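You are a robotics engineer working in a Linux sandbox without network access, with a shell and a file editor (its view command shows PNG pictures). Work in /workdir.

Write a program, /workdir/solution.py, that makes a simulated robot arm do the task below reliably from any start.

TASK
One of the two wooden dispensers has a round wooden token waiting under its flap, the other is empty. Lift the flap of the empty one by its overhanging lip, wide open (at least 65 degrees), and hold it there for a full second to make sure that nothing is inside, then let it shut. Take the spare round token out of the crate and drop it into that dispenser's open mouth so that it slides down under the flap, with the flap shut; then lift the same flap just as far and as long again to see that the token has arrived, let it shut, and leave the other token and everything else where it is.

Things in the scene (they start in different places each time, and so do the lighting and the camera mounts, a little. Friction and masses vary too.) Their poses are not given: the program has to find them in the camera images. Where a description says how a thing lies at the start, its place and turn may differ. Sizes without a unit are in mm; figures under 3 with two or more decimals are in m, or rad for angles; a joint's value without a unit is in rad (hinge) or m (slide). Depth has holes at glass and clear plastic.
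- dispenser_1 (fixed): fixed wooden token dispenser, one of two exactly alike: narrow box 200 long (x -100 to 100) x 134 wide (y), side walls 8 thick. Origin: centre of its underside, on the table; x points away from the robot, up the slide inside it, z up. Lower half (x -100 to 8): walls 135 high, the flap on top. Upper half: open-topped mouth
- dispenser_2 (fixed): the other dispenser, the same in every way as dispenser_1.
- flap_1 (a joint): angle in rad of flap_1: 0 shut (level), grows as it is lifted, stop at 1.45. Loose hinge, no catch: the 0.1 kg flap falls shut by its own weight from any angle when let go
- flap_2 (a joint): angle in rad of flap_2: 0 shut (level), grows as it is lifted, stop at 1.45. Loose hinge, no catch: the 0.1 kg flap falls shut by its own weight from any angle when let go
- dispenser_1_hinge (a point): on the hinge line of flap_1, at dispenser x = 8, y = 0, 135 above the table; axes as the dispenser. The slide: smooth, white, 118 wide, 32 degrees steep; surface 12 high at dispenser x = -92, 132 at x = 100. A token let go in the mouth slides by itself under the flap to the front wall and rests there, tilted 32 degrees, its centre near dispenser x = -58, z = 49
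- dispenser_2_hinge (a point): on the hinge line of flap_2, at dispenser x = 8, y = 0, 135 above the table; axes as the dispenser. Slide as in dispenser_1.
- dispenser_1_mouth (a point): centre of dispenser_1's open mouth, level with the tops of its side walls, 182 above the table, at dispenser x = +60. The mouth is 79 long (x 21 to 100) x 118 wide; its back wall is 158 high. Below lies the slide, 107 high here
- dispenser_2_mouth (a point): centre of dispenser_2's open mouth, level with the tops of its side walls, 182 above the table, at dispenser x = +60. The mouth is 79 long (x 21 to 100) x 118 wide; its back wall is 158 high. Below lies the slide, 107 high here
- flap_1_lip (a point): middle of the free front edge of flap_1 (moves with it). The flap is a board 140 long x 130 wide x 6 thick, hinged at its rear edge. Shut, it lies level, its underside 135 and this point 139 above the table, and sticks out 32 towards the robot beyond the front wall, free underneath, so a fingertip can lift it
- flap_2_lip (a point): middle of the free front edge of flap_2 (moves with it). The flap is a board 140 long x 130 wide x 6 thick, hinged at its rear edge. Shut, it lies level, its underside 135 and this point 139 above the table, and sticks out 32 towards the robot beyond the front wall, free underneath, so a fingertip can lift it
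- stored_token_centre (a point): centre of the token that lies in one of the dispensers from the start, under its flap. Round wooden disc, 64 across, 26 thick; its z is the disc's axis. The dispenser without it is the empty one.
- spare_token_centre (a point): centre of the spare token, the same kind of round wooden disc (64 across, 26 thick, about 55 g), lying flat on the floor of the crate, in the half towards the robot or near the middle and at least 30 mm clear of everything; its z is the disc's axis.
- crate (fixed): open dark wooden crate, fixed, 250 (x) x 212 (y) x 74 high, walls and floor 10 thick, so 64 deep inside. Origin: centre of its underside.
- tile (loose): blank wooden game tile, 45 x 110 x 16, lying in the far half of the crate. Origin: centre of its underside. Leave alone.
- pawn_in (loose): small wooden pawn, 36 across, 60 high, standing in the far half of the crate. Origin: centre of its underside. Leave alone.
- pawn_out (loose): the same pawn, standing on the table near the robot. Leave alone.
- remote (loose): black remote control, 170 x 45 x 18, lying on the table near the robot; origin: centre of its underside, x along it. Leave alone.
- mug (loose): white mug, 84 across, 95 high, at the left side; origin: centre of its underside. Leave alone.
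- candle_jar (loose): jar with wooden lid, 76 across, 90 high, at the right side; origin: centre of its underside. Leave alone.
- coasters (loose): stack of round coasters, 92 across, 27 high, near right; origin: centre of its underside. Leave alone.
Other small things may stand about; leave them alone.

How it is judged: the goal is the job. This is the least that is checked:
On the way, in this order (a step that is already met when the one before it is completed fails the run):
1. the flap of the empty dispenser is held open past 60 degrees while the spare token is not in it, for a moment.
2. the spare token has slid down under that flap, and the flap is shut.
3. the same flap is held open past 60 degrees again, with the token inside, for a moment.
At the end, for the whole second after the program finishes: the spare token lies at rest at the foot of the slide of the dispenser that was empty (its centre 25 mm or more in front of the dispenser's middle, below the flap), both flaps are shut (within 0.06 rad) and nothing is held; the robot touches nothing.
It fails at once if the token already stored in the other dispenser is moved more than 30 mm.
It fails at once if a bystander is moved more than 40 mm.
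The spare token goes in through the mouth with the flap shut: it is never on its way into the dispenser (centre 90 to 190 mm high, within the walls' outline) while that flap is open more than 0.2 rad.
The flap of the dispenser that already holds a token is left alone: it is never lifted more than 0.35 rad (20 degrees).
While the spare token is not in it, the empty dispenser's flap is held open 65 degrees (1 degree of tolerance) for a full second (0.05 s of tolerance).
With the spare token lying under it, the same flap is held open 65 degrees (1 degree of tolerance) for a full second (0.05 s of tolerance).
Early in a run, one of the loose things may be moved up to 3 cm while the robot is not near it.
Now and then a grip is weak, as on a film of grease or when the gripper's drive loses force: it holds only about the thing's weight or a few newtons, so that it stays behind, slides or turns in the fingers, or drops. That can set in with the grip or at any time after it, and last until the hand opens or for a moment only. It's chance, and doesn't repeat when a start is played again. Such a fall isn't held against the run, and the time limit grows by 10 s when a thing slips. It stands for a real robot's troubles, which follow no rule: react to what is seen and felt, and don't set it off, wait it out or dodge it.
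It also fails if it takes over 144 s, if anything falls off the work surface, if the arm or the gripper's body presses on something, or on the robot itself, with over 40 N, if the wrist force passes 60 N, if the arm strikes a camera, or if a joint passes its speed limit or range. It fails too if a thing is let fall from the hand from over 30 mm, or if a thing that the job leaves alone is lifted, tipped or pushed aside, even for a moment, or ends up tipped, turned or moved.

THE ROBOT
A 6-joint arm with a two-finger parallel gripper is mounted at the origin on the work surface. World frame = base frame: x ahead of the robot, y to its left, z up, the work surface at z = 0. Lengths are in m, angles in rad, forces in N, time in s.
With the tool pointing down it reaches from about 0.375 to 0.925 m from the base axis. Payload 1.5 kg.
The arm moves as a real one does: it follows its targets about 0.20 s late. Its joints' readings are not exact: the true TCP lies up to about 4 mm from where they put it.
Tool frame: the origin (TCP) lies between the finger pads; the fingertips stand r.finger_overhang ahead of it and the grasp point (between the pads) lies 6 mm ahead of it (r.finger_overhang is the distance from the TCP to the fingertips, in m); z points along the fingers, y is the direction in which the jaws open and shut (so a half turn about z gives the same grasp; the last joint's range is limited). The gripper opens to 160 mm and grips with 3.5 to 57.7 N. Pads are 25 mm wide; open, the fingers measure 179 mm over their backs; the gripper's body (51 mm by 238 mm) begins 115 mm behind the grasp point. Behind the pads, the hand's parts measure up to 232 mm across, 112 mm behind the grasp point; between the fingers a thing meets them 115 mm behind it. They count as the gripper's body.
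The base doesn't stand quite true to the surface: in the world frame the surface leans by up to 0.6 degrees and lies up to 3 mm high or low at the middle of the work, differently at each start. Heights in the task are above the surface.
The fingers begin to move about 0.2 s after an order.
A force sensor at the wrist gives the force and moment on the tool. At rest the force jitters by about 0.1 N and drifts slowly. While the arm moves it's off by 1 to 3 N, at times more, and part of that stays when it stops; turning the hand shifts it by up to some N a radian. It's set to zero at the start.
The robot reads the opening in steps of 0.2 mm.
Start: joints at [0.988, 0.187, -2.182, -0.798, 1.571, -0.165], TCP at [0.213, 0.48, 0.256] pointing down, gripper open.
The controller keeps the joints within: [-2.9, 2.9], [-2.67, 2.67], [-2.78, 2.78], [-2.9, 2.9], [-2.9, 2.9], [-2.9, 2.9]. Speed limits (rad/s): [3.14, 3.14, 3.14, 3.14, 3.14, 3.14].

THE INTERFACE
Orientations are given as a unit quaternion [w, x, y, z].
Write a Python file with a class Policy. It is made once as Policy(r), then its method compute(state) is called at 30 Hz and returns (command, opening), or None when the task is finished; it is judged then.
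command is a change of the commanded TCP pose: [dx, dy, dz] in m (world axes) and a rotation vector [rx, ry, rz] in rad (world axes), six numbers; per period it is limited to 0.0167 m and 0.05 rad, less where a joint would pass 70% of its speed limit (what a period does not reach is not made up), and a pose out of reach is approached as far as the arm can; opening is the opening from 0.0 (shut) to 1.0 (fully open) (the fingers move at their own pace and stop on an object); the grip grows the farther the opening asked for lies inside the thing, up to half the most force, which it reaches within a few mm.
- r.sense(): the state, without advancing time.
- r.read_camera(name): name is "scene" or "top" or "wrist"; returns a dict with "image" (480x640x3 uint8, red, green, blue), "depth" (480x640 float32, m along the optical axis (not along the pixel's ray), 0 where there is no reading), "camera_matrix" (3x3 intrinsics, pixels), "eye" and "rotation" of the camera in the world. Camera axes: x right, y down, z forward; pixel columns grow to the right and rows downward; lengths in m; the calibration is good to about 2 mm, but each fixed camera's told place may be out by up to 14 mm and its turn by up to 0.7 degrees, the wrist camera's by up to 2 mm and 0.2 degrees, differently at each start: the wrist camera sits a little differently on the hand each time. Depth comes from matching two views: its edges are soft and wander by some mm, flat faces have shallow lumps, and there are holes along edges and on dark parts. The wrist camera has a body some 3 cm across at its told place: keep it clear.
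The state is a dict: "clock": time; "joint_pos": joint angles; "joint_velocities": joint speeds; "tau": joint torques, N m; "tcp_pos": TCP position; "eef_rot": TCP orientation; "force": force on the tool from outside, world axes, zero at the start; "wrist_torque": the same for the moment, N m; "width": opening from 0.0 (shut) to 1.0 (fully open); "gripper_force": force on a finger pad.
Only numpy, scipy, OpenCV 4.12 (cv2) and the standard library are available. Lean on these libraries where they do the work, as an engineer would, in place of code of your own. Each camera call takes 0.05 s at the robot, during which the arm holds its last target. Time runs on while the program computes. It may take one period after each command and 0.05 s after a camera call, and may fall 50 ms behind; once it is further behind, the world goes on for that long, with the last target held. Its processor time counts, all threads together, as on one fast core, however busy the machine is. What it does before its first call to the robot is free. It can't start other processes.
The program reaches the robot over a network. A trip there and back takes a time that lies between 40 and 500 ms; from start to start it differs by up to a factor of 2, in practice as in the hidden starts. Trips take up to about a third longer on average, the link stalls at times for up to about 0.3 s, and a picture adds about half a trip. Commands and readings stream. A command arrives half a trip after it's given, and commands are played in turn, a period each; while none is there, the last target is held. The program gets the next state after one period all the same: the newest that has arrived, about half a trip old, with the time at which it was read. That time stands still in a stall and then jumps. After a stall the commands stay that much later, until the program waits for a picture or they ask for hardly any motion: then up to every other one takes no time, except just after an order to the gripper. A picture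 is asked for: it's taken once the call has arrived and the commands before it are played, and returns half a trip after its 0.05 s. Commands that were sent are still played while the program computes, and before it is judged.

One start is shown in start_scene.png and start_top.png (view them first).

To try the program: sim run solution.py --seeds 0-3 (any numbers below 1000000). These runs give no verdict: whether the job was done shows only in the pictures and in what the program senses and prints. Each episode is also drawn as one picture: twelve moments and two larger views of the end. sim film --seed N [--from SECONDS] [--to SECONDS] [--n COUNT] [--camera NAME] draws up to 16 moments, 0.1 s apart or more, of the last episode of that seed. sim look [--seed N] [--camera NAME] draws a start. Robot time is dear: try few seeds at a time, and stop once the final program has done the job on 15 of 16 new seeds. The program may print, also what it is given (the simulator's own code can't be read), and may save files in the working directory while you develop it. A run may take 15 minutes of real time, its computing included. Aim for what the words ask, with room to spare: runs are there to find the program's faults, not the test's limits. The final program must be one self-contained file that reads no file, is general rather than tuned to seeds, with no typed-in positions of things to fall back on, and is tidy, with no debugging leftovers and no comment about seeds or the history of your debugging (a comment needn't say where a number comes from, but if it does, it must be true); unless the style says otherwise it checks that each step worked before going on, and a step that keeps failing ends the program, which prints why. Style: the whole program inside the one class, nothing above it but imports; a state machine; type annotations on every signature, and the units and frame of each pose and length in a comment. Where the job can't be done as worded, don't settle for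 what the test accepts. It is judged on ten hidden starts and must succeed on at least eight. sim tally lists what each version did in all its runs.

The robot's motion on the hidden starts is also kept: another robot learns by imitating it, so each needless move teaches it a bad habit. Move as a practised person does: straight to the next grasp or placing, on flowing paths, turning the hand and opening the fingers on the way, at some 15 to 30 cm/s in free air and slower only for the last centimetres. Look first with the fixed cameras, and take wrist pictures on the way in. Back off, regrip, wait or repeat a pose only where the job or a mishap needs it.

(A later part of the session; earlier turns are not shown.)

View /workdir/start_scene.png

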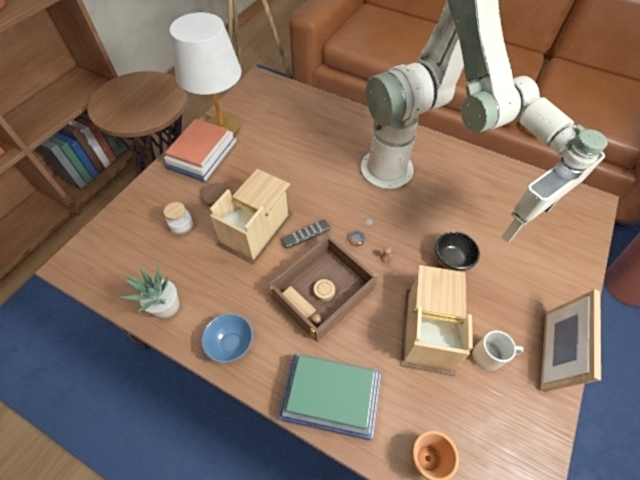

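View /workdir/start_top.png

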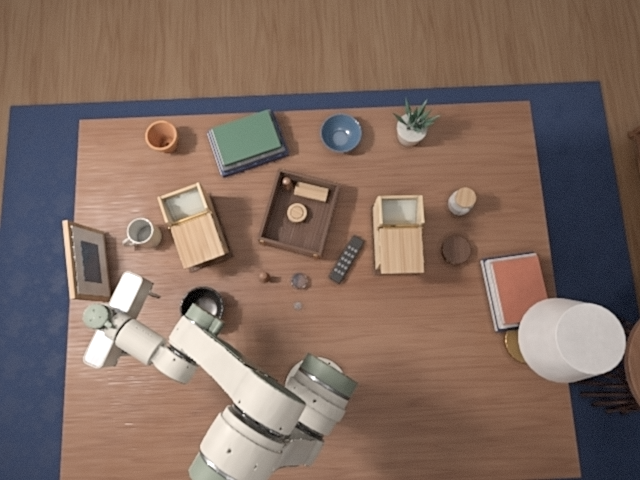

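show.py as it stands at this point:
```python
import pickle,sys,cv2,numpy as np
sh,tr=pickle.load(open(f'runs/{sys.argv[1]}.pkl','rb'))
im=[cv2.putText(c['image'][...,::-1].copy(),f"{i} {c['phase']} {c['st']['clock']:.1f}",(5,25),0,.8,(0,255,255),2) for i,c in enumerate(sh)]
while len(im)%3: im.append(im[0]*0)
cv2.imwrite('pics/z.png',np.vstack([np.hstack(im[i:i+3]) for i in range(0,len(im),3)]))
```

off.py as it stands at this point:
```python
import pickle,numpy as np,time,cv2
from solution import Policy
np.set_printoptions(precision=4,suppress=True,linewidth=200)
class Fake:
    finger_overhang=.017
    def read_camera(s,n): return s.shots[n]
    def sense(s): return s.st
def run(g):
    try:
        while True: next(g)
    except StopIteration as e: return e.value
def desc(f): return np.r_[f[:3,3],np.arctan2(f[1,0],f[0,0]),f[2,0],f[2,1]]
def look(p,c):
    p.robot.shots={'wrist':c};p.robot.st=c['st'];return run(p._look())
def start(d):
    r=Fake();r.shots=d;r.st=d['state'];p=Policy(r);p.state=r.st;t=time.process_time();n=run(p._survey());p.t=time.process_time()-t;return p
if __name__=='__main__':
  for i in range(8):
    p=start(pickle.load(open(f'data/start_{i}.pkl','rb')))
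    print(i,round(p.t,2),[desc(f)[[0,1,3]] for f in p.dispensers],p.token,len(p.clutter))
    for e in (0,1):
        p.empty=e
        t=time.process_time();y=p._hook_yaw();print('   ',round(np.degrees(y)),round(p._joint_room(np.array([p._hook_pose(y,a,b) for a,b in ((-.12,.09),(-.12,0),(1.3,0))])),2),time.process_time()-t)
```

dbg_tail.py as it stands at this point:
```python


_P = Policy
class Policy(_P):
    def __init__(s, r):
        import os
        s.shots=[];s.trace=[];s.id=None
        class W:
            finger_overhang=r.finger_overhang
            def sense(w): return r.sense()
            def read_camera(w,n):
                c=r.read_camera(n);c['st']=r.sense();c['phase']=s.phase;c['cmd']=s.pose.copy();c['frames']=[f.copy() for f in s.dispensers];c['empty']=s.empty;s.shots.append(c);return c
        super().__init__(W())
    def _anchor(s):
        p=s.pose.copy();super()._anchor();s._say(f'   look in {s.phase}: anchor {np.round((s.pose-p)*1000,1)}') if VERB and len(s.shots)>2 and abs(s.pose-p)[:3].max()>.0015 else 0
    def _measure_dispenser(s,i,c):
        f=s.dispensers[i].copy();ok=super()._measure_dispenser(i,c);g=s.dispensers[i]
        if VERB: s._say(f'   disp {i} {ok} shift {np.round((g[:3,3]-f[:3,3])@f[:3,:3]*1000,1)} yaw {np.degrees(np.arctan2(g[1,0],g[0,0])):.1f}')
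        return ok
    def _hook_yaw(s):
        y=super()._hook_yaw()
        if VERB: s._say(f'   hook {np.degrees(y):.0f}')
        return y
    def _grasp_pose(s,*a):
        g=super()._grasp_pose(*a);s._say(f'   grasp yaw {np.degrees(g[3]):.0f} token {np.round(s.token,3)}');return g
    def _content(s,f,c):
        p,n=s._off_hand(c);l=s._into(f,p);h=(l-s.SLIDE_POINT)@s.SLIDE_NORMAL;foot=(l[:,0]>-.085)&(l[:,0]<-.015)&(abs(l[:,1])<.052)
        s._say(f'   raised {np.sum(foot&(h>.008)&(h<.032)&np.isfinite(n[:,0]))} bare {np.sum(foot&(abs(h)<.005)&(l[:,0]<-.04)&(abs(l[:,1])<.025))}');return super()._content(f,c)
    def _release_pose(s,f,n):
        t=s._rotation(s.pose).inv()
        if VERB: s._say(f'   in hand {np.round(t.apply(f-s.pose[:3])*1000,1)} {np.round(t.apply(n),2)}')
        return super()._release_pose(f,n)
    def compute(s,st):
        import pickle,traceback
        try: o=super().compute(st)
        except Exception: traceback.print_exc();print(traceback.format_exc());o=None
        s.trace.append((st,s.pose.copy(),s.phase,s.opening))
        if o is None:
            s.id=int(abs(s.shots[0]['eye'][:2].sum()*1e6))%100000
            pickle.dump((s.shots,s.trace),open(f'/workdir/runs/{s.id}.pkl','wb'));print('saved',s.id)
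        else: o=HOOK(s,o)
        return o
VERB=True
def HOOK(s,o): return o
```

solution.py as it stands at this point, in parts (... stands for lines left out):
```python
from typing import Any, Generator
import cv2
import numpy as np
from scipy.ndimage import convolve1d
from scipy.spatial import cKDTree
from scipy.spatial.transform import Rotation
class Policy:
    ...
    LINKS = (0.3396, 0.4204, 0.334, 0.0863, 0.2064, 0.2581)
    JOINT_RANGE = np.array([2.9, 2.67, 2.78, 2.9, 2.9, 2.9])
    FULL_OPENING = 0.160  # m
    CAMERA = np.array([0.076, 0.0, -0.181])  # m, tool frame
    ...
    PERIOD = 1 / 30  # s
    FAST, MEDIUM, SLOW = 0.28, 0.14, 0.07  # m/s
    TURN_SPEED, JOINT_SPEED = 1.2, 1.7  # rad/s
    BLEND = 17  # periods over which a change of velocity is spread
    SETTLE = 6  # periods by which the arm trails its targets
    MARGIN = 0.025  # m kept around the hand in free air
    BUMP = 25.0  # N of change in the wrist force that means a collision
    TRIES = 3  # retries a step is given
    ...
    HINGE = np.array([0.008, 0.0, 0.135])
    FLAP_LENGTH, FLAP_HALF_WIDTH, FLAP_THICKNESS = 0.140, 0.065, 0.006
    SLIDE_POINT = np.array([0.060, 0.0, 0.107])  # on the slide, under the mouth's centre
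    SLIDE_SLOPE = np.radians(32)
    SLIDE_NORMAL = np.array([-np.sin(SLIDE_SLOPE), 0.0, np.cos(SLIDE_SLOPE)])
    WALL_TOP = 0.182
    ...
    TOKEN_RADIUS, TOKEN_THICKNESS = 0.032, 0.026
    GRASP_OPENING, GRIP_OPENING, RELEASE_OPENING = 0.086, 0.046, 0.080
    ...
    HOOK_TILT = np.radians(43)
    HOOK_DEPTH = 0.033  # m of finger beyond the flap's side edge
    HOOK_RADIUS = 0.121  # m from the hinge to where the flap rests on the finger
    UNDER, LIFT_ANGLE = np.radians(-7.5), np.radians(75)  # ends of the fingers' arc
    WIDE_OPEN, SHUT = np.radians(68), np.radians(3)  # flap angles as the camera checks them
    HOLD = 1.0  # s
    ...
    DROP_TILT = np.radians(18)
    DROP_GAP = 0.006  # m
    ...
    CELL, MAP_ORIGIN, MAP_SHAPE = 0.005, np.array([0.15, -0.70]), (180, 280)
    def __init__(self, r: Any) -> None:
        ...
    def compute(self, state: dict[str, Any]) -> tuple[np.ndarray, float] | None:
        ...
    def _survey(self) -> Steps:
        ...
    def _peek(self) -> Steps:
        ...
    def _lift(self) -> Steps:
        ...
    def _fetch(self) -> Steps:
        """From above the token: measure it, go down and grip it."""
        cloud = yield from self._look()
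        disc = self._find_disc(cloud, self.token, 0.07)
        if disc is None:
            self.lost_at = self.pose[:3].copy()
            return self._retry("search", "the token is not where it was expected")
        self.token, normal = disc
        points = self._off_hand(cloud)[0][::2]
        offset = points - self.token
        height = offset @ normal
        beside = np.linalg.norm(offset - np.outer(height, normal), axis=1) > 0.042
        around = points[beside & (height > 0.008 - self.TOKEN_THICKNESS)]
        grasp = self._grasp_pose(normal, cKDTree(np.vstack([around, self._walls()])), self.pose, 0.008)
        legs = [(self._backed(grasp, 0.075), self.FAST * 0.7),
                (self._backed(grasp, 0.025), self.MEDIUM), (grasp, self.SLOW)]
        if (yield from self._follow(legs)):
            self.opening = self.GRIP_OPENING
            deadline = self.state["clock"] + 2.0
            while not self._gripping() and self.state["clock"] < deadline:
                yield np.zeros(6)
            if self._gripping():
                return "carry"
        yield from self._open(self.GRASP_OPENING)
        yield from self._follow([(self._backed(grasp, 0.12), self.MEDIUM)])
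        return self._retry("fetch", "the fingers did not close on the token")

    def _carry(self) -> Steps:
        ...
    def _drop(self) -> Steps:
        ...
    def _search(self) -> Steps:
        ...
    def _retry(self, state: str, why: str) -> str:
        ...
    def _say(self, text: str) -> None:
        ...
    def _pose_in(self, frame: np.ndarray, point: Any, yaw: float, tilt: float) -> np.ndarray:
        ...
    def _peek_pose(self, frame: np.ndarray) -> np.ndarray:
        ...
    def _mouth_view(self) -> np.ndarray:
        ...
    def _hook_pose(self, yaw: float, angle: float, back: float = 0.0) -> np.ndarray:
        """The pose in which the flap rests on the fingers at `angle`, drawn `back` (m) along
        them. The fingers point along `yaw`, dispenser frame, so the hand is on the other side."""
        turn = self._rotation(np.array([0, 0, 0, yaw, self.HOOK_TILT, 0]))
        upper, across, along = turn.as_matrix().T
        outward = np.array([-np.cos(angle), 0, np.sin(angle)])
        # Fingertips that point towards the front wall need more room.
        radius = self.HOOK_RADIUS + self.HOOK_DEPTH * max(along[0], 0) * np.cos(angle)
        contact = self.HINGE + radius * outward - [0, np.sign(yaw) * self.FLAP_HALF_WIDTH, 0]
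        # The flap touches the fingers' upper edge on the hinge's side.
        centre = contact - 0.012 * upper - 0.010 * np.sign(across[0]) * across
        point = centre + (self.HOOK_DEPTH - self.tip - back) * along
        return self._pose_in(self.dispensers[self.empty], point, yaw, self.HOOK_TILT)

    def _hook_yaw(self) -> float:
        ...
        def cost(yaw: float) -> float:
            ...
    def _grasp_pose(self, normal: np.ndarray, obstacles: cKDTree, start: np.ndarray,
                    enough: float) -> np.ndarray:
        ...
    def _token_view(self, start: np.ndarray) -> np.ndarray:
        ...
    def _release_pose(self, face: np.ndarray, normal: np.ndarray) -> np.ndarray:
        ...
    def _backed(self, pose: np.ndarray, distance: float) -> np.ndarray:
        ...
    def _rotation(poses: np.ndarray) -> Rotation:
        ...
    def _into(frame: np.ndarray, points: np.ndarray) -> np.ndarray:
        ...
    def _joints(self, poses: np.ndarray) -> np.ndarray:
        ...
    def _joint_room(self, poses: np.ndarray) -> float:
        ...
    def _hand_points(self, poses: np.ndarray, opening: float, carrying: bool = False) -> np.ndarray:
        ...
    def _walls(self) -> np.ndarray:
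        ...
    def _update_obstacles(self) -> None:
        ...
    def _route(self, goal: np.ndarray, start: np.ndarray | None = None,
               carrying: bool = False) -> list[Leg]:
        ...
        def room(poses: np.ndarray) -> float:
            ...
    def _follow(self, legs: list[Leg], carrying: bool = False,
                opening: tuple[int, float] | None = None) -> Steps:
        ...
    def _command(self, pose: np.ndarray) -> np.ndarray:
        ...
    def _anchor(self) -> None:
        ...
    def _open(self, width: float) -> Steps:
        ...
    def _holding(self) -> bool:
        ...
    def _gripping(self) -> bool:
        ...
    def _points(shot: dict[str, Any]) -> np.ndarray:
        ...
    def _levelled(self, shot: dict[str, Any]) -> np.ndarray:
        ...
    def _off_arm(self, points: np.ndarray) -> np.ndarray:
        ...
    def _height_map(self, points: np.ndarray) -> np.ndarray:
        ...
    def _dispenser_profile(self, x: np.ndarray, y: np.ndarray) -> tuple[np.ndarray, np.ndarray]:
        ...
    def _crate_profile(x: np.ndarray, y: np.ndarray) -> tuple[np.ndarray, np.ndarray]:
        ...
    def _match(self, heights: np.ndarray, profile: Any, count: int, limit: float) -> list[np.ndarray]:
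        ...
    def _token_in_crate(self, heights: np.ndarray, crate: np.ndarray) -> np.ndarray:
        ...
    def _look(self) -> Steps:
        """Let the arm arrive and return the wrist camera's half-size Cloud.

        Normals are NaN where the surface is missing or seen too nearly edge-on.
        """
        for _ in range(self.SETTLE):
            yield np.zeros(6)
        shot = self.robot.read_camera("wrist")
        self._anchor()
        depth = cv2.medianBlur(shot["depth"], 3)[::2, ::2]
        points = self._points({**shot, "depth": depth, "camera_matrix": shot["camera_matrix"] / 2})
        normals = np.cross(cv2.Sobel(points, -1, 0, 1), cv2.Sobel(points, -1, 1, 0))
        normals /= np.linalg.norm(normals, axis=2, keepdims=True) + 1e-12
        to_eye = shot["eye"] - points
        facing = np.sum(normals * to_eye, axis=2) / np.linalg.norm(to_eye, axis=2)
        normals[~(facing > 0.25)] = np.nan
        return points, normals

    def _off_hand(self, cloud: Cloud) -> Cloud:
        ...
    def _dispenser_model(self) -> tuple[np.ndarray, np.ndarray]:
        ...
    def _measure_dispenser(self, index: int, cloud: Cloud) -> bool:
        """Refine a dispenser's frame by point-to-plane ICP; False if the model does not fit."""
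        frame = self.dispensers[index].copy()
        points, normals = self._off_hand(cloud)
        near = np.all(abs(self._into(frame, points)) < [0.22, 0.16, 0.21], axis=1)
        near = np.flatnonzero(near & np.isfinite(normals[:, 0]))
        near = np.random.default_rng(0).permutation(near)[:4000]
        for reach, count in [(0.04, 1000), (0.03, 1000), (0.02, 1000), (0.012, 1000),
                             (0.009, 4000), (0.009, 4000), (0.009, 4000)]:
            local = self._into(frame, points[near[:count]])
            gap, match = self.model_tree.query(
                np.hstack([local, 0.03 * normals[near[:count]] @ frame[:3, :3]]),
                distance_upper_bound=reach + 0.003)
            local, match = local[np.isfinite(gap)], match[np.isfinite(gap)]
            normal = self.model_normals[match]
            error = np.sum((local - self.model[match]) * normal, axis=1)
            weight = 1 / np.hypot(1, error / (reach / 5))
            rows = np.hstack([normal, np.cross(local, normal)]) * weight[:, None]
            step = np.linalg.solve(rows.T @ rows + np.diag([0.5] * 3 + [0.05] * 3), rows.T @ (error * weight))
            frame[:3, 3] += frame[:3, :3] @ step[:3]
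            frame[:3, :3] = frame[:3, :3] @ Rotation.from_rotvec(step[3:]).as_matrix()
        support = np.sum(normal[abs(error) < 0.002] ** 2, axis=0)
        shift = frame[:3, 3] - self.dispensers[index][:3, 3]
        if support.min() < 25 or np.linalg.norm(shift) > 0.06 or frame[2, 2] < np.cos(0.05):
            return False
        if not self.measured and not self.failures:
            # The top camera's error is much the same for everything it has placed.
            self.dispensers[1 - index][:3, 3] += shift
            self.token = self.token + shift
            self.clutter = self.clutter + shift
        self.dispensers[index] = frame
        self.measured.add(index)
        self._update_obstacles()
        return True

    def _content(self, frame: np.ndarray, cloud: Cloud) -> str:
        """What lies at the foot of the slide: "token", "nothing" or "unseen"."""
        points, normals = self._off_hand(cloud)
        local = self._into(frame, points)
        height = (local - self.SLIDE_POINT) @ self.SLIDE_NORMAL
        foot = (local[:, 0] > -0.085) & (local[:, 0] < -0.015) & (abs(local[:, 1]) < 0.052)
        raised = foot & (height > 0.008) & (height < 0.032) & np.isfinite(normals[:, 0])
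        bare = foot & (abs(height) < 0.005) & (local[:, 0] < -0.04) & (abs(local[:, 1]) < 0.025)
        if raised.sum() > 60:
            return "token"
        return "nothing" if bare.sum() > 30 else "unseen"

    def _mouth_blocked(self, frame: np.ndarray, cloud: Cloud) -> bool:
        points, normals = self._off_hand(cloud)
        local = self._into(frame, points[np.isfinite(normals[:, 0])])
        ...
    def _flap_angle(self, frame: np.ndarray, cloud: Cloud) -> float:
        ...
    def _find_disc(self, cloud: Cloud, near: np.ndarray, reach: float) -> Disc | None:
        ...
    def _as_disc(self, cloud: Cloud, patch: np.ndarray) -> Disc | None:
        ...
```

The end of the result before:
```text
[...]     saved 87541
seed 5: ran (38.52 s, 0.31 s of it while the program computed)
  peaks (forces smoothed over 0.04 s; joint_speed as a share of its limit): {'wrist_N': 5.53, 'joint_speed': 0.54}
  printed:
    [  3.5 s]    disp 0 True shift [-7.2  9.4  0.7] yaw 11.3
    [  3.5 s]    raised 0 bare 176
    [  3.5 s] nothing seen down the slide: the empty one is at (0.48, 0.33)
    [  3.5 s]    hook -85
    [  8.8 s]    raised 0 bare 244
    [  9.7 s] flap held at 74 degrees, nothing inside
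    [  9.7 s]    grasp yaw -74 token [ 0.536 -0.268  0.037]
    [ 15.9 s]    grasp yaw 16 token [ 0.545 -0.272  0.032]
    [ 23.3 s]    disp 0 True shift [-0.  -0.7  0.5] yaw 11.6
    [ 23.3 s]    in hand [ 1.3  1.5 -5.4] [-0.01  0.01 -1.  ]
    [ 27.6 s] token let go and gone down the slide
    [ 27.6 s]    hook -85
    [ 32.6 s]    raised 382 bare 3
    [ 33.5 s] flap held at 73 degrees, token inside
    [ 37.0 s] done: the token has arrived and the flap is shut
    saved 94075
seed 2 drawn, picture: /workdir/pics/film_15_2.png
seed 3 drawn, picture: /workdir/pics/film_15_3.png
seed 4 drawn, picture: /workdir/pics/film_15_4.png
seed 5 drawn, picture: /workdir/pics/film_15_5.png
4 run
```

```bash
cd /workdir; python3 show.py 1590; sed 's/^        if support.min() < 25/        print("   sup",support,shift,frame[2,:3],len(error),np.mean(abs(error)<.002))\n&/' solution.py > sol_p.py; cat > d4.py <<'E'
import off,sys,glob
from off import *
from sol_p import Policy
for f in sorted(glob.glob('runs/*.pkl')):
  sh,tr=pickle.load(open(f,'rb'));print(f)
  for k,c in enumerate(sh[:7]):
    if c['phase']=='peek' or (c['phase']=='lift' and c['cmd'][4]<.5) or (c['phase']=='drop' and c['st']['width']>.38):
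        p=Policy(Fake());p.dispensers=c['frames'];p.state=c['st']
        i=c['empty'] if c['phase']!='peek' else int(np.argmin([np.linalg.norm(p._peek_pose(f)[:3]-c['cmd'][:3]) for f in p.dispensers]))
        print(c['phase'],end='');p._measure_dispenser(i,look(p,c))
E
python3 d4.py
```

View /workdir/pics/z.png

```text
runs/0.pkl
peek   sup [ 619.9378   37.     1841.0622] [-0.0175  0.0024  0.0037] [0.0001 0.0151 0.9999] 2527 0.9885239414325286
runs/1.pkl
peek   sup [ 594.6838   94.     2290.3162] [ 0.0019 -0.0249 -0.0002] [-0.0058  0.01    0.9999] 2999 0.9933311103701233
lift   sup [ 218.4694  138.     2597.5306] [0.001  0.0061 0.0013] [-0.002   0.0006  1.    ] 2998 0.9853235490326885
drop   sup [ 288.6526   67.     2390.3474] [-0.0003  0.0012 -0.0005] [-0.0057  0.0017  1.    ] 2756 0.9963715529753265
runs/1590.pkl
peek   sup [ 548.7117   16.     1674.2883] [-0.0173  0.0008  0.0022] [-0.0001  0.0115  0.9999] 2278 0.9828797190517998
peek   sup [ 580.746   13.    1688.254] [-0.0172  0.0009  0.0022] [0.0003 0.0118 0.9999] 2311 0.9874513197749892
peek   sup [ 548.4995   15.     1712.5005] [-0.0173  0.0008  0.0022] [0.0005 0.0115 0.9999] 2313 0.9840034587116299
peek   sup [ 550.8006   11.     1718.1994] [-0.0173  0.0007  0.0021] [0.0004 0.0121 0.9999] 2309 0.9874404504114335
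runs/87541.pkl
peek   sup [ 573.9646   28.     1249.0354] [-0.0049  0.0038  0.0026] [-0.0064  0.0056  1.    ] 1896 0.9762658227848101
lift   sup [ 216.7845  113.     2370.2155] [0.0057 0.0014 0.0012] [-0.0032 -0.0009  1.    ] 2733 0.9879253567508233
drop   sup [ 254.8177   59.     1533.1823] [ 0.0002 -0.0013 -0.0009] [-0.0059 -0.0001  1.    ] 1861 0.9924771628156905
runs/90090.pkl
peek   sup [ 561.8896   51.     1825.1104] [-0.0019  0.0173  0.0016] [0.011  0.0131 0.9999] 2485 0.9810865191146881
lift   sup [ 189.2711  120.     2081.7289] [-0.0012 -0.0051  0.0007] [0.0133 0.0057 0.9999] 2428 0.9847611202635914
drop   sup [ 263.6666   71.     2041.3334] [ 0.0003  0.0012 -0.0006] [0.0122 0.0087 0.9999] 2418 0.9826302729528535
runs/94075.pkl
peek   sup [ 654.239   46.    2392.761] [-0.0092  0.0073  0.0007] [-0.0004  0.0145  0.9999] 3110 0.9945337620578778
drop   sup [ 335.3986   58.     2589.6014] [ 0.0001 -0.0007  0.0005] [-0.0016  0.0109  0.9999] 2990 0.9976588628762542
```

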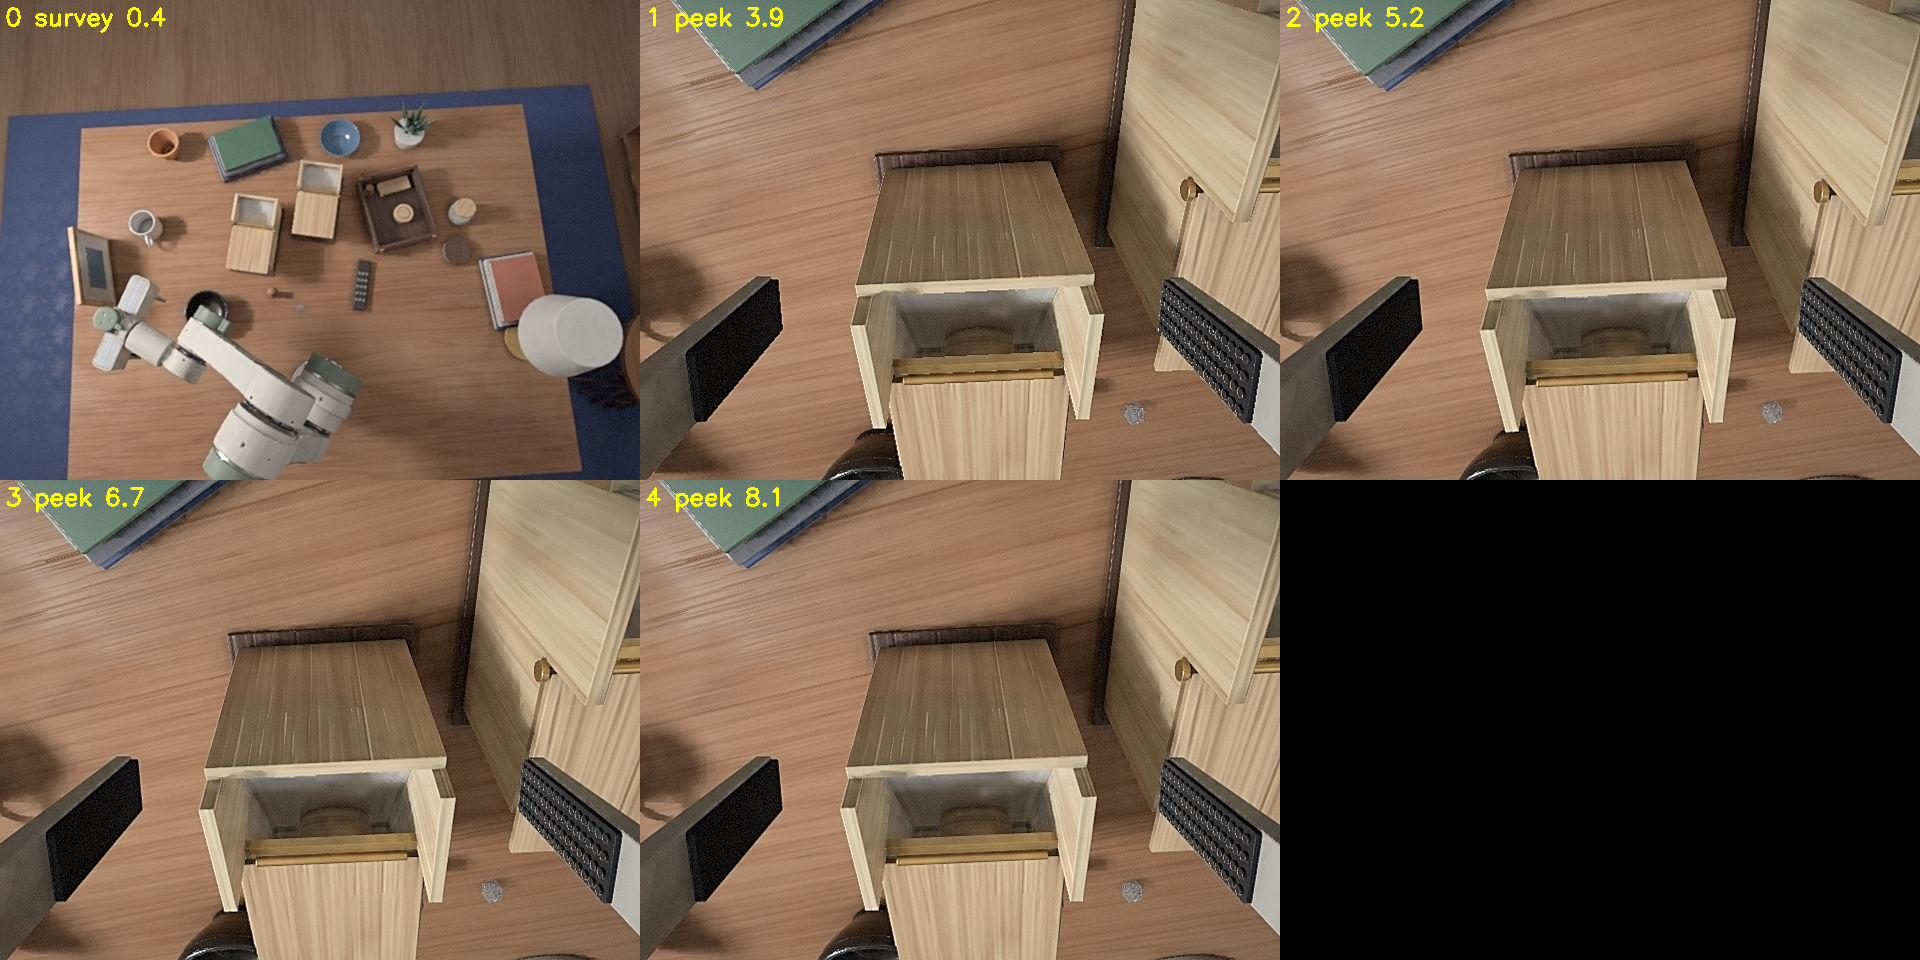

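```bash
cd /workdir; python3 - <<'E'
s=open('solution.py').read()
def rep(a,b,n=1):
    global s
    assert s.count(a)==n,(a,s.count(a));s=s.replace(a,b)
rep("facing > 0.25","facing > 0.15")
rep('''        near = np.random.default_rng(0).permutation(near)[:4000]
''','''        # Take turns between the three face directions, so that the narrow walls count too.
        near = np.random.default_rng(0).permutation(near)
        facing = abs(normals[near] @ frame[:3, :3]).argmax(axis=1)
        rank = np.cumsum(np.eye(3)[facing], axis=0)[np.arange(len(near)), facing]
        near = near[np.argsort(rank)]
''')
rep('''        points = self._off_hand(cloud)[0][::2]
''','''        points, normals = self._off_hand(cloud)
        points = points[np.isfinite(normals[:, 0])][::2]
''')
rep('''        them. The fingers point along `yaw`, dispenser frame, so the hand is on the other side."""
''','''        them. They come in pointing along `yaw`, dispenser frame; if that is backwards, they
        straighten as the flap rises, so that the camera can look in past them."""
        yaw -= np.sign(yaw) * max(abs(yaw) - np.radians(85), 0) * max(angle, 0) / self.LIFT_ANGLE
''')
open('solution.py','w').write(s)
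E
sed 's/^        if support.min() < 25/        print("   sup",support,shift,frame[2,:3],len(error),np.mean(abs(error)<.002))\n&/' solution.py > sol_p.py; python3 d4.py; python3 mc.py | head -12; cat > d5.py <<'E'
from off import *
import glob
exec(open('solution.py').read()+open('dbg_tail.py').read())
for f in sorted(glob.glob('runs/*.pkl')):
  sh,tr=pickle.load(open(f,'rb'));print(f)
  r=Fake();p=Policy(r);r.shots={'top':sh[0]};r.st=sh[0]['st'];run(p._survey());p.robot=r
  for k,c in enumerate(sh[1:9]):
    cl=look(p,c);p.empty=c['empty']
    if c['phase']=='peek':
        i=int(np.argmin([np.linalg.norm(p._peek_pose(f)[:3]-c['cmd'][:3]) for f in p.dispensers]));p._measure_dispenser(i,cl);p._content(p.dispensers[i],cl)
    elif c['phase']=='lift' and c['cmd'][4]>.6:
        p._content(c['frames'][p.empty],cl);print('      angle',np.degrees(p._flap_angle(c['frames'][p.empty],cl)))
    elif c['phase']=='fetch':
        p.dispensers=c['frames'];print('      view yaw',np.degrees(c['cmd'][3]));p.robot.shots={'wrist':c};g=p._fetch();[next(g) for _ in range(8)]
    elif c['phase']=='drop': print('      blocked',p._mouth_blocked(c['frames'][p.empty],cl),np.degrees(p._flap_angle(c['frames'][p.empty],cl)))
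E
python3 d5.py; python3 show.py 87541
```

View /workdir/pics/z.png

```text
runs/0.pkl
peek   sup [921.4791 441.     835.5209] [-0.0175  0.0025  0.0037] [0.0006 0.015  0.9999] 2213 0.9932218707636692
runs/1.pkl
peek   sup [1099.4448  531.     1016.5552] [ 0.0019 -0.0247 -0.0002] [-0.006   0.0102  0.9999] 2658 0.9958615500376222
lift   sup [ 640.9432  409.     1101.0568] [0.0007 0.0061 0.0013] [-0.0026  0.0002  1.    ] 2181 0.9862448418156808
drop   sup [ 757.2508  483.     1025.7492] [-0.0006  0.0011 -0.0005] [-0.0058  0.0016  1.    ] 2272 0.9973591549295775
runs/1590.pkl
peek   sup [1029.3762  135.      911.6238] [-0.0173  0.0012  0.0022] [-0.0001  0.012   0.9999] 2094 0.9914040114613181
peek   sup [1056.3215  155.      905.6785] [-0.0172  0.0011  0.0022] [0.0003 0.0118 0.9999] 2133 0.992498827941866
peek   sup [1052.5681  151.      868.4319] [-0.0172  0.001   0.0022] [0.0005 0.0117 0.9999] 2094 0.9894937917860553
peek   sup [1041.5134  154.      883.4866] [-0.0172  0.0009  0.0021] [0.0003 0.0121 0.9999] 2097 0.9914163090128756
runs/87541.pkl
peek   sup [783.0954 245.     582.9046] [-0.0049  0.0039  0.0027] [-0.0066  0.0059  1.    ] 1634 0.9859241126070991
lift   sup [ 564.5734  262.     1058.4266] [0.0051 0.0015 0.0011] [-0.0042 -0.0017  1.    ] 1915 0.9843342036553525
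drop   sup [349.6141 272.     779.3859] [-0.0003 -0.0013 -0.001 ] [-0.006  -0.0006  1.    ] 1411 0.9929128277817151
runs/90090.pkl
peek   sup [846.9378 138.     983.0622] [-0.0019  0.0173  0.0016] [0.0108 0.0124 0.9999] 1988 0.9899396378269618
lift   sup [ 561.0664  166.     1059.9336] [-0.002  -0.0055  0.0005] [0.0122 0.0037 0.9999] 1811 0.9867476532302595
drop   sup [590.1136 321.     960.8864] [-0.0006  0.0009 -0.0007] [0.012  0.0079 0.9999] 1896 0.9873417721518988
runs/94075.pkl
peek   sup [1144.2529  482.     1025.7471] [-0.0092  0.0074  0.0006] [0.0002 0.0144 0.9999] 2662 0.9962434259954921
drop   sup [ 813.7438  824.     1055.2562] [-0.0002 -0.0005  0.0005] [-0.0017  0.011   0.9999] 2694 0.9996288047512992
6884 []
[[   0.4646   -0.3609   -1.1132 -115.        0.0569    0.0176    0.3456    0.023     0.0463    0.2499    0.0171]
 [   0.4726   -0.3504   -0.9796 -115.        0.1844    0.0249    0.3922    0.0231    0.0574    0.2499    0.0172]
 [   0.5055   -0.2883   -0.5243 -106.        0.3171    0.0334    0.5715    0.024     0.1138    0.2499    0.0179]
 [   0.5647   -0.0139    0.0159  -85.        0.4091    0.0392    0.8668    0.0279    0.2503    0.2499    0.0191]
 [   0.656     0.3838    1.1934  115.        0.6703    0.0406    1.223     0.0309    0.5596    0.3214    0.0302]]
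[[   0.4691   -0.2805    0.0591 -115.        0.0569    0.0318    0.9407    0.0281    0.0708    0.3214    0.0243]
 [   0.5144   -0.196     0.1284 -115.        0.1365    0.0334    0.9       0.0303    0.0567    0.2499    0.0203]
 [   0.5122    0.2908    1.1533 -115.        0.1645    0.0334    1.0916    0.0303    0.0463    0.2499    0.0235]
 [   0.5026    0.3177    1.1934 -115.        0.1842    0.0334    1.0638    0.0303    0.08      0.27      0.0257]]
[[   0.5214   -0.238    -1.0449  -75.        0.4149    0.0176    0.5728    0.0268    0.1988    0.2499    0.0207]
 [   0.5088   -0.2094   -0.7116  -65.        0.4184    0.024     0.7817    0.0242    0.2356    0.2499    0.0212]
runs/0.pkl
[  4.9 s]    disp 1 True shift [-12.    4.1   3.7] yaw 6.3
[  4.9 s]    raised 0 bare 167
[ 10.5 s]    raised 0 bare 85
      angle 72.74715290104862
      view yaw -68.63347454415387
[ 15.9 s]    grasp yaw -69 token [0.528 0.246 0.041]
      view yaw 26.378888295234397
[ 23.5 s]    grasp yaw 26 token [0.528 0.245 0.041]
runs/1.pkl
[  4.3 s]    disp 0 True shift [ -7.1 -23.8  -0.2] yaw 20.9
[  4.3 s]    raised 188 bare 19
[ 11.6 s]    raised 0 bare 691
      angle 70.39539045330048
      view yaw 63.08095634008207
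[ 18.5 s]    grasp yaw 63 token [0.538 0.279 0.037]
      blocked False -0.040152976724047794
      blocked False 0.08909457567418308
[ 35.2 s]    raised 863 bare 0
      angle 70.55942119685804
[ 39.7 s]    raised 0 bare 0
      angle 0.6291549107139763
runs/1590.pkl
[  3.9 s]    disp 0 True shift [-17.1  -3.1   2.2] yaw -10.9
[  3.9 s]    raised 223 bare 0
[  5.2 s]    disp 0 True shift [ 0.  -0.1 -0. ] yaw -11.0
[  5.2 s]    raised 243 bare 1
[  6.7 s]    disp 0 True shift [-0.  -0.2  0. ] yaw -10.9
[  6.7 s]    raised 261 bare 0
[  8.1 s]    disp 0 True shift [ 0.1  0.  -0. ] yaw -10.9
[  8.1 s]    raised 238 bare 0
runs/87541.pkl
[  4.0 s]    disp 0 True shift [-5.7  2.6  2.7] yaw -10.1
[  4.0 s]    raised 201 bare 61
[ 11.5 s]    raised 0 bare 94
      angle 73.5659813650172
      view yaw 97.4370544059746
[ 16.6 s]    grasp yaw 97 token [ 0.538 -0.217  0.04 ]
      blocked False -0.4232572341801918
      blocked False 0.038407962629642044
[ 33.1 s]    raised 143 bare 24
      angle 73.84937555615173
[ 37.6 s]    raised 0 bare 0
      angle 0.9787119436512798
runs/90090.pkl
[  4.9 s]    disp 0 True shift [-6.1 16.3  1.6] yaw -11.4
[  4.9 s]    raised 207 bare 12
[ 12.2 s]    raised 0 bare 472
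      angle 73.56787395202868
      view yaw 26.968841918597164
[ 19.0 s]    grasp yaw 27 token [0.499 0.274 0.038]
      blocked False -0.2993978928037296
      blocked False 0.009339023583956286
[ 36.3 s]    raised 607 bare 18
      angle 73.5996873531877
[ 40.9 s]    raised 0 bare 0
      angle 0.4502608182486723
runs/94075.pkl
[  3.5 s]    disp 0 True shift [-7.1  9.4  0.6] yaw 11.3
[  3.5 s]    raised 0 bare 177
[  8.8 s]    raised 0 bare 244
      angle 73.86386132206863
      view yaw -73.74227618952641
[ 15.9 s]    grasp yaw -74 token [ 0.546 -0.272  0.032]
      blocked False 0.6348679453446263
      blocked False 0.2885659157909436
[ 32.6 s]    raised 399 bare 3
      angle 73.20360666166073
[ 37.0 s]    raised 0 bare 0
      angle -0.021972816077505744
```

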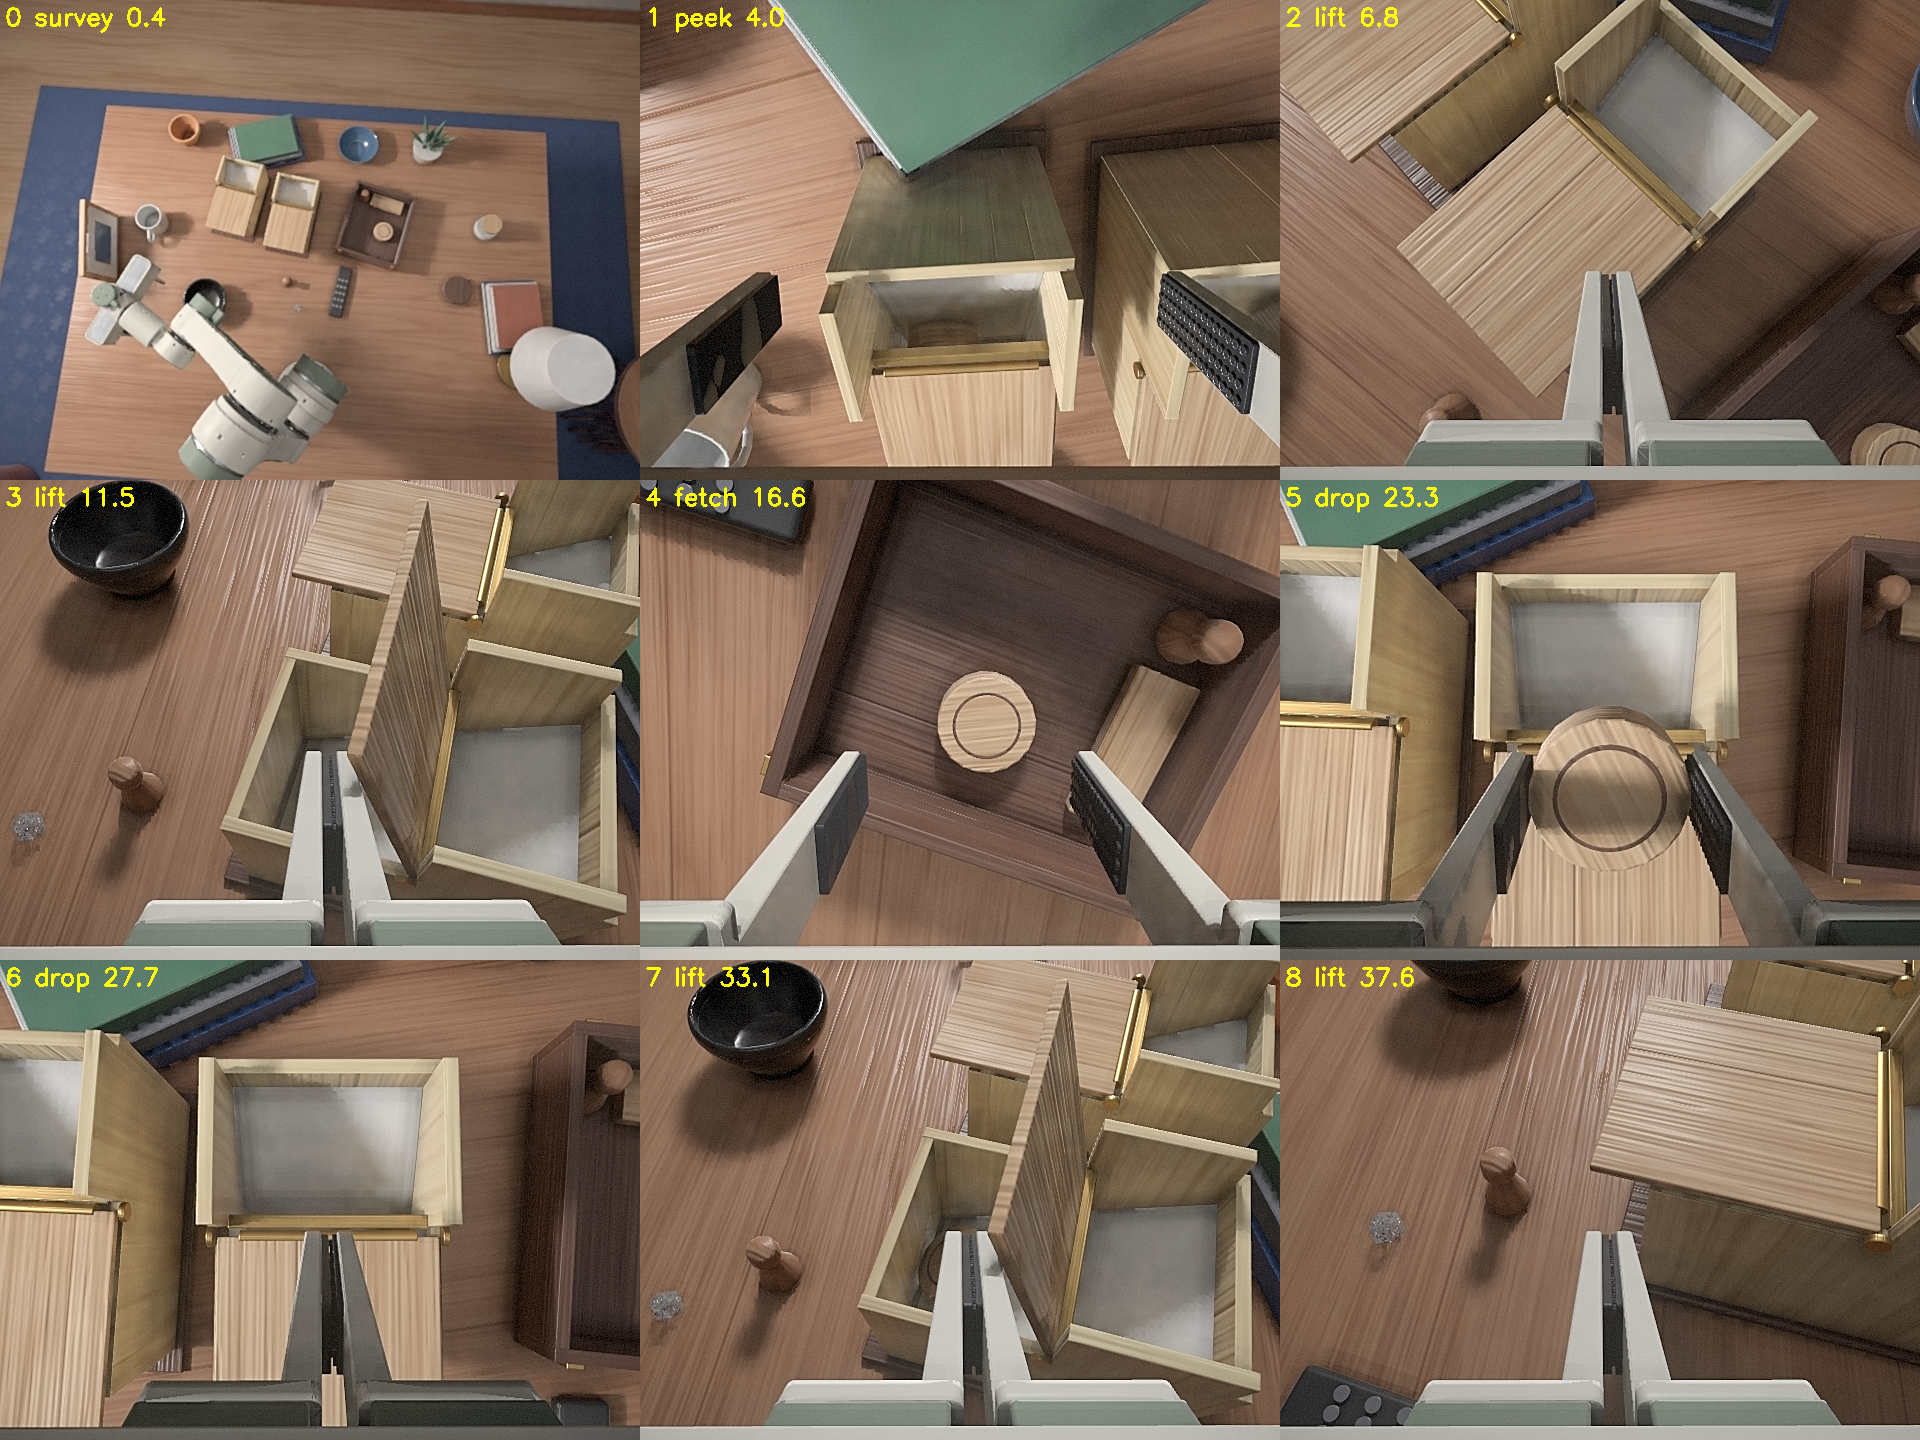

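```bash
cd /workdir; python3 - <<'E'
s=open('solution.py').read()
def rep(a,b,n=1):
    global s
    assert s.count(a)==n,(a,s.count(a));s=s.replace(a,b)
rep('''        bare = foot & (abs(height) < 0.005) & (local[:, 0] < -0.04) & (abs(local[:, 1]) < 0.025)
        if raised.sum() > 60:
            return "token"
        return "nothing" if bare.sum() > 30 else "unseen"
''','''        if raised.sum() > 60:
            return "token"
        # Wherever a token lay, it would hide one of the two strips beside the centre line.
        bare = local[foot & (abs(height) < 0.005) & (local[:, 0] < -0.04), 1]
        strips, _ = np.histogram(bare, [-0.03, 0.0, 0.03])
        return "nothing" if strips.min() > 15 and raised.sum() < 20 else "unseen"
''')
open('solution.py','w').write(s)
d=open('dbg_tail.py').read()
d=d.replace("{np.sum(foot&(abs(h)<.005)&(l[:,0]<-.04)&(abs(l[:,1])<.025))}","{np.histogram(l[foot&(abs(h)<.005)&(l[:,0]<-.04),1],[-.03,0,.03])[0]}")
open('dbg_tail.py','w').write(d)
E
python3 d5.py | grep -E "raised|runs"
mk(){ cat solution.py dbg_tail.py > $1; cat >> $1 <<E
def HOOK(s,o):
    s.n=getattr(s,'n',0)
    if s.phase=='$2' or s.n>0: s.n+=1
    if $3<=s.n<$3+9: return o[0],0.46
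    return o
E
}; declare -f mk > mk.sh; mk inj1.py carry 2; mk inj2.py carry 45; sim run inj1.py --seeds 2; sim run inj2.py --seeds 6-7
```

```text
runs/0.pkl
[  4.9 s]    raised 0 bare [ 93 110]
[ 10.5 s]    raised 0 bare [93 13]
runs/1.pkl
[  4.3 s]    raised 188 bare [ 0 43]
[ 11.6 s]    raised 0 bare [268 513]
[ 35.2 s]    raised 863 bare [0 3]
[ 39.7 s]    raised 0 bare [0 0]
runs/1590.pkl
[  3.9 s]    raised 223 bare [1 8]
[  5.2 s]    raised 243 bare [ 0 10]
[  6.7 s]    raised 261 bare [0 5]
[  8.1 s]    raised 238 bare [1 7]
runs/87541.pkl
[  4.0 s]    raised 201 bare [85  0]
[ 11.5 s]    raised 0 bare [58 38]
[ 33.1 s]    raised 143 bare [24  0]
[ 37.6 s]    raised 0 bare [0 0]
runs/90090.pkl
[  4.9 s]    raised 207 bare [33  0]
[ 12.2 s]    raised 0 bare [249 300]
[ 36.3 s]    raised 607 bare [46  0]
[ 40.9 s]    raised 0 bare [0 0]
runs/94075.pkl
[  3.5 s]    raised 0 bare [106 103]
[  8.8 s]    raised 0 bare [201  83]
[ 32.6 s]    raised 399 bare [0 3]
[ 37.0 s]    raised 0 bare [0 0]
seed 2: ran (49.4 s, 0.38 s of it while the program computed)
  peaks (forces smoothed over 0.04 s; joint_speed as a share of its limit): {'wrist_N': 4.11, 'joint_speed': 0.54}
  printed:
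    [  3.9 s]    disp 0 True shift [-17.   -3.3   2.2] yaw -10.9
    [  3.9 s]    raised 229 bare [0 9]
    [  3.9 s] token seen down the slide: the empty one is at (0.61, -0.02)
    [  3.9 s]    hook 95
    [  6.2 s]    disp 1 True shift [-3.  -1.4 -1.7] yaw -10.7
    [ 10.8 s]    raised 0 bare [273 342]
    [ 11.7 s] flap held at 73 degrees, nothing inside
    [ 11.7 s]    grasp yaw 84 token [ 0.558 -0.314  0.038]
    [ 15.9 s]    grasp yaw 84 token [ 0.562 -0.316  0.035]
    [ 19.7 s] the token slipped out of the fingers; going to 'search'
    [ 22.3 s]    grasp yaw 53 token [ 0.563 -0.316  0.035]
    [ 26.1 s] the token slipped out of the fingers; going to 'search'
    [ 28.7 s]    grasp yaw 28 token [ 0.562 -0.316  0.035]
    [ 34.0 s]    disp 1 True shift [-1.6  0.2 -0.6] yaw -10.7
    [ 34.0 s]    in hand [-0.2  1.1 -5. ] [-0.01  0.01 -1.  ]
    [ 38.5 s] token let go and gone down the slide
    [ 38.5 s]    hook 85
    [ 43.6 s]    raised 699 bare [94  0]
    [ 44.4 s] flap held at 73 degrees, token inside
    [ 47.8 s] done: the token has arrived and the flap is shut
    saved 1590
seed 2 drawn, picture: /workdir/pics/film_16_2.png
1 run
seed 6: ran (47.04 s, 0.24 s of it while the program computed)
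  peaks (forces smoothed over 0.04 s; joint_speed as a share of its limit): {'wrist_N': 6.1, 'joint_speed': 0.54}
  printed:
    [  4.1 s]    disp 1 True shift [-2.3  7.4  5.2] yaw -3.9
    [  4.1 s]    raised 0 bare [124 135]
    [  4.1 s] nothing seen down the slide: the empty one is at (0.55, 0.26)
    [  4.1 s]    hook 115
    [  9.9 s]    raised 0 bare [333 401]
    [ 10.7 s] flap held at 74 degrees, nothing inside
    [ 10.7 s]    grasp yaw 111 token [ 0.513 -0.038  0.041]
    [ 15.0 s]    grasp yaw 111 token [ 0.511 -0.033  0.041]
    [ 20.3 s] the token slipped out of the fingers; going to 'search'
    [ 22.4 s]    grasp yaw -94 token [0.537 0.136 0.03 ]
    [ 25.2 s]    look in fetch: anchor [ 1.  -0.1  1.6 -0.   0.5  2.1]
    [ 25.2 s]    grasp yaw -94 token [0.536 0.135 0.031]
    [ 31.4 s]    disp 1 True shift [-2.1 -0.8 -0.6] yaw -3.8
    [ 31.4 s]    in hand [ 0.7  1.  -6.1] [ 0.01 -0.   -1.  ]
    [ 35.9 s] token let go and gone down the slide
    [ 35.9 s]    hook -85
    [ 41.1 s]    raised 432 bare [ 0 18]
    [ 41.9 s] flap held at 73 degrees, token inside
    [ 45.5 s] done: the token has arrived and the flap is shut
    saved 18069
seed 7: stopped at 28.35 s: the force at the wrist passed 60 N (28.35 s, 0.29 s of it while the program computed)
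  peaks (forces smoothed over 0.04 s; joint_speed as a share of its limit): {'wrist_N': 61.24, 'joint_speed': 0.51}
  printed:
    [  4.7 s]    disp 1 True shift [-3.8  7.6  4.5] yaw 8.6
    [  4.7 s]    raised 0 bare [114 111]
    [  4.7 s] nothing seen down the slide: the empty one is at (0.60, 0.05)
    [  4.7 s]    hook -85
    [ 10.2 s]    raised 0 bare [219 129]
    [ 11.1 s] flap held at 74 degrees, nothing inside
    [ 11.1 s]    grasp yaw -76 token [0.57  0.312 0.04 ]
    [ 15.7 s]    grasp yaw -76 token [0.569 0.304 0.043]
    [ 21.4 s] the token slipped out of the fingers; going to 'search'
    [ 23.6 s]    look in search: anchor [-0.6 -0.7 -1.5 -0.7 -1.8  0.7]
    [ 23.6 s]    grasp yaw 99 token [0.569 0.159 0.043]
    [ 26.6 s]    look in fetch: anchor [ 1.1  0.1  1.9 -0.   0.8 -2.2]
    [ 26.6 s]    grasp yaw 109 token [0.57  0.153 0.045]
seed 6 drawn, picture: /workdir/pics/film_18_6.png
seed 7 drawn, picture: /workdir/pics/film_18_7.png
2 run
```

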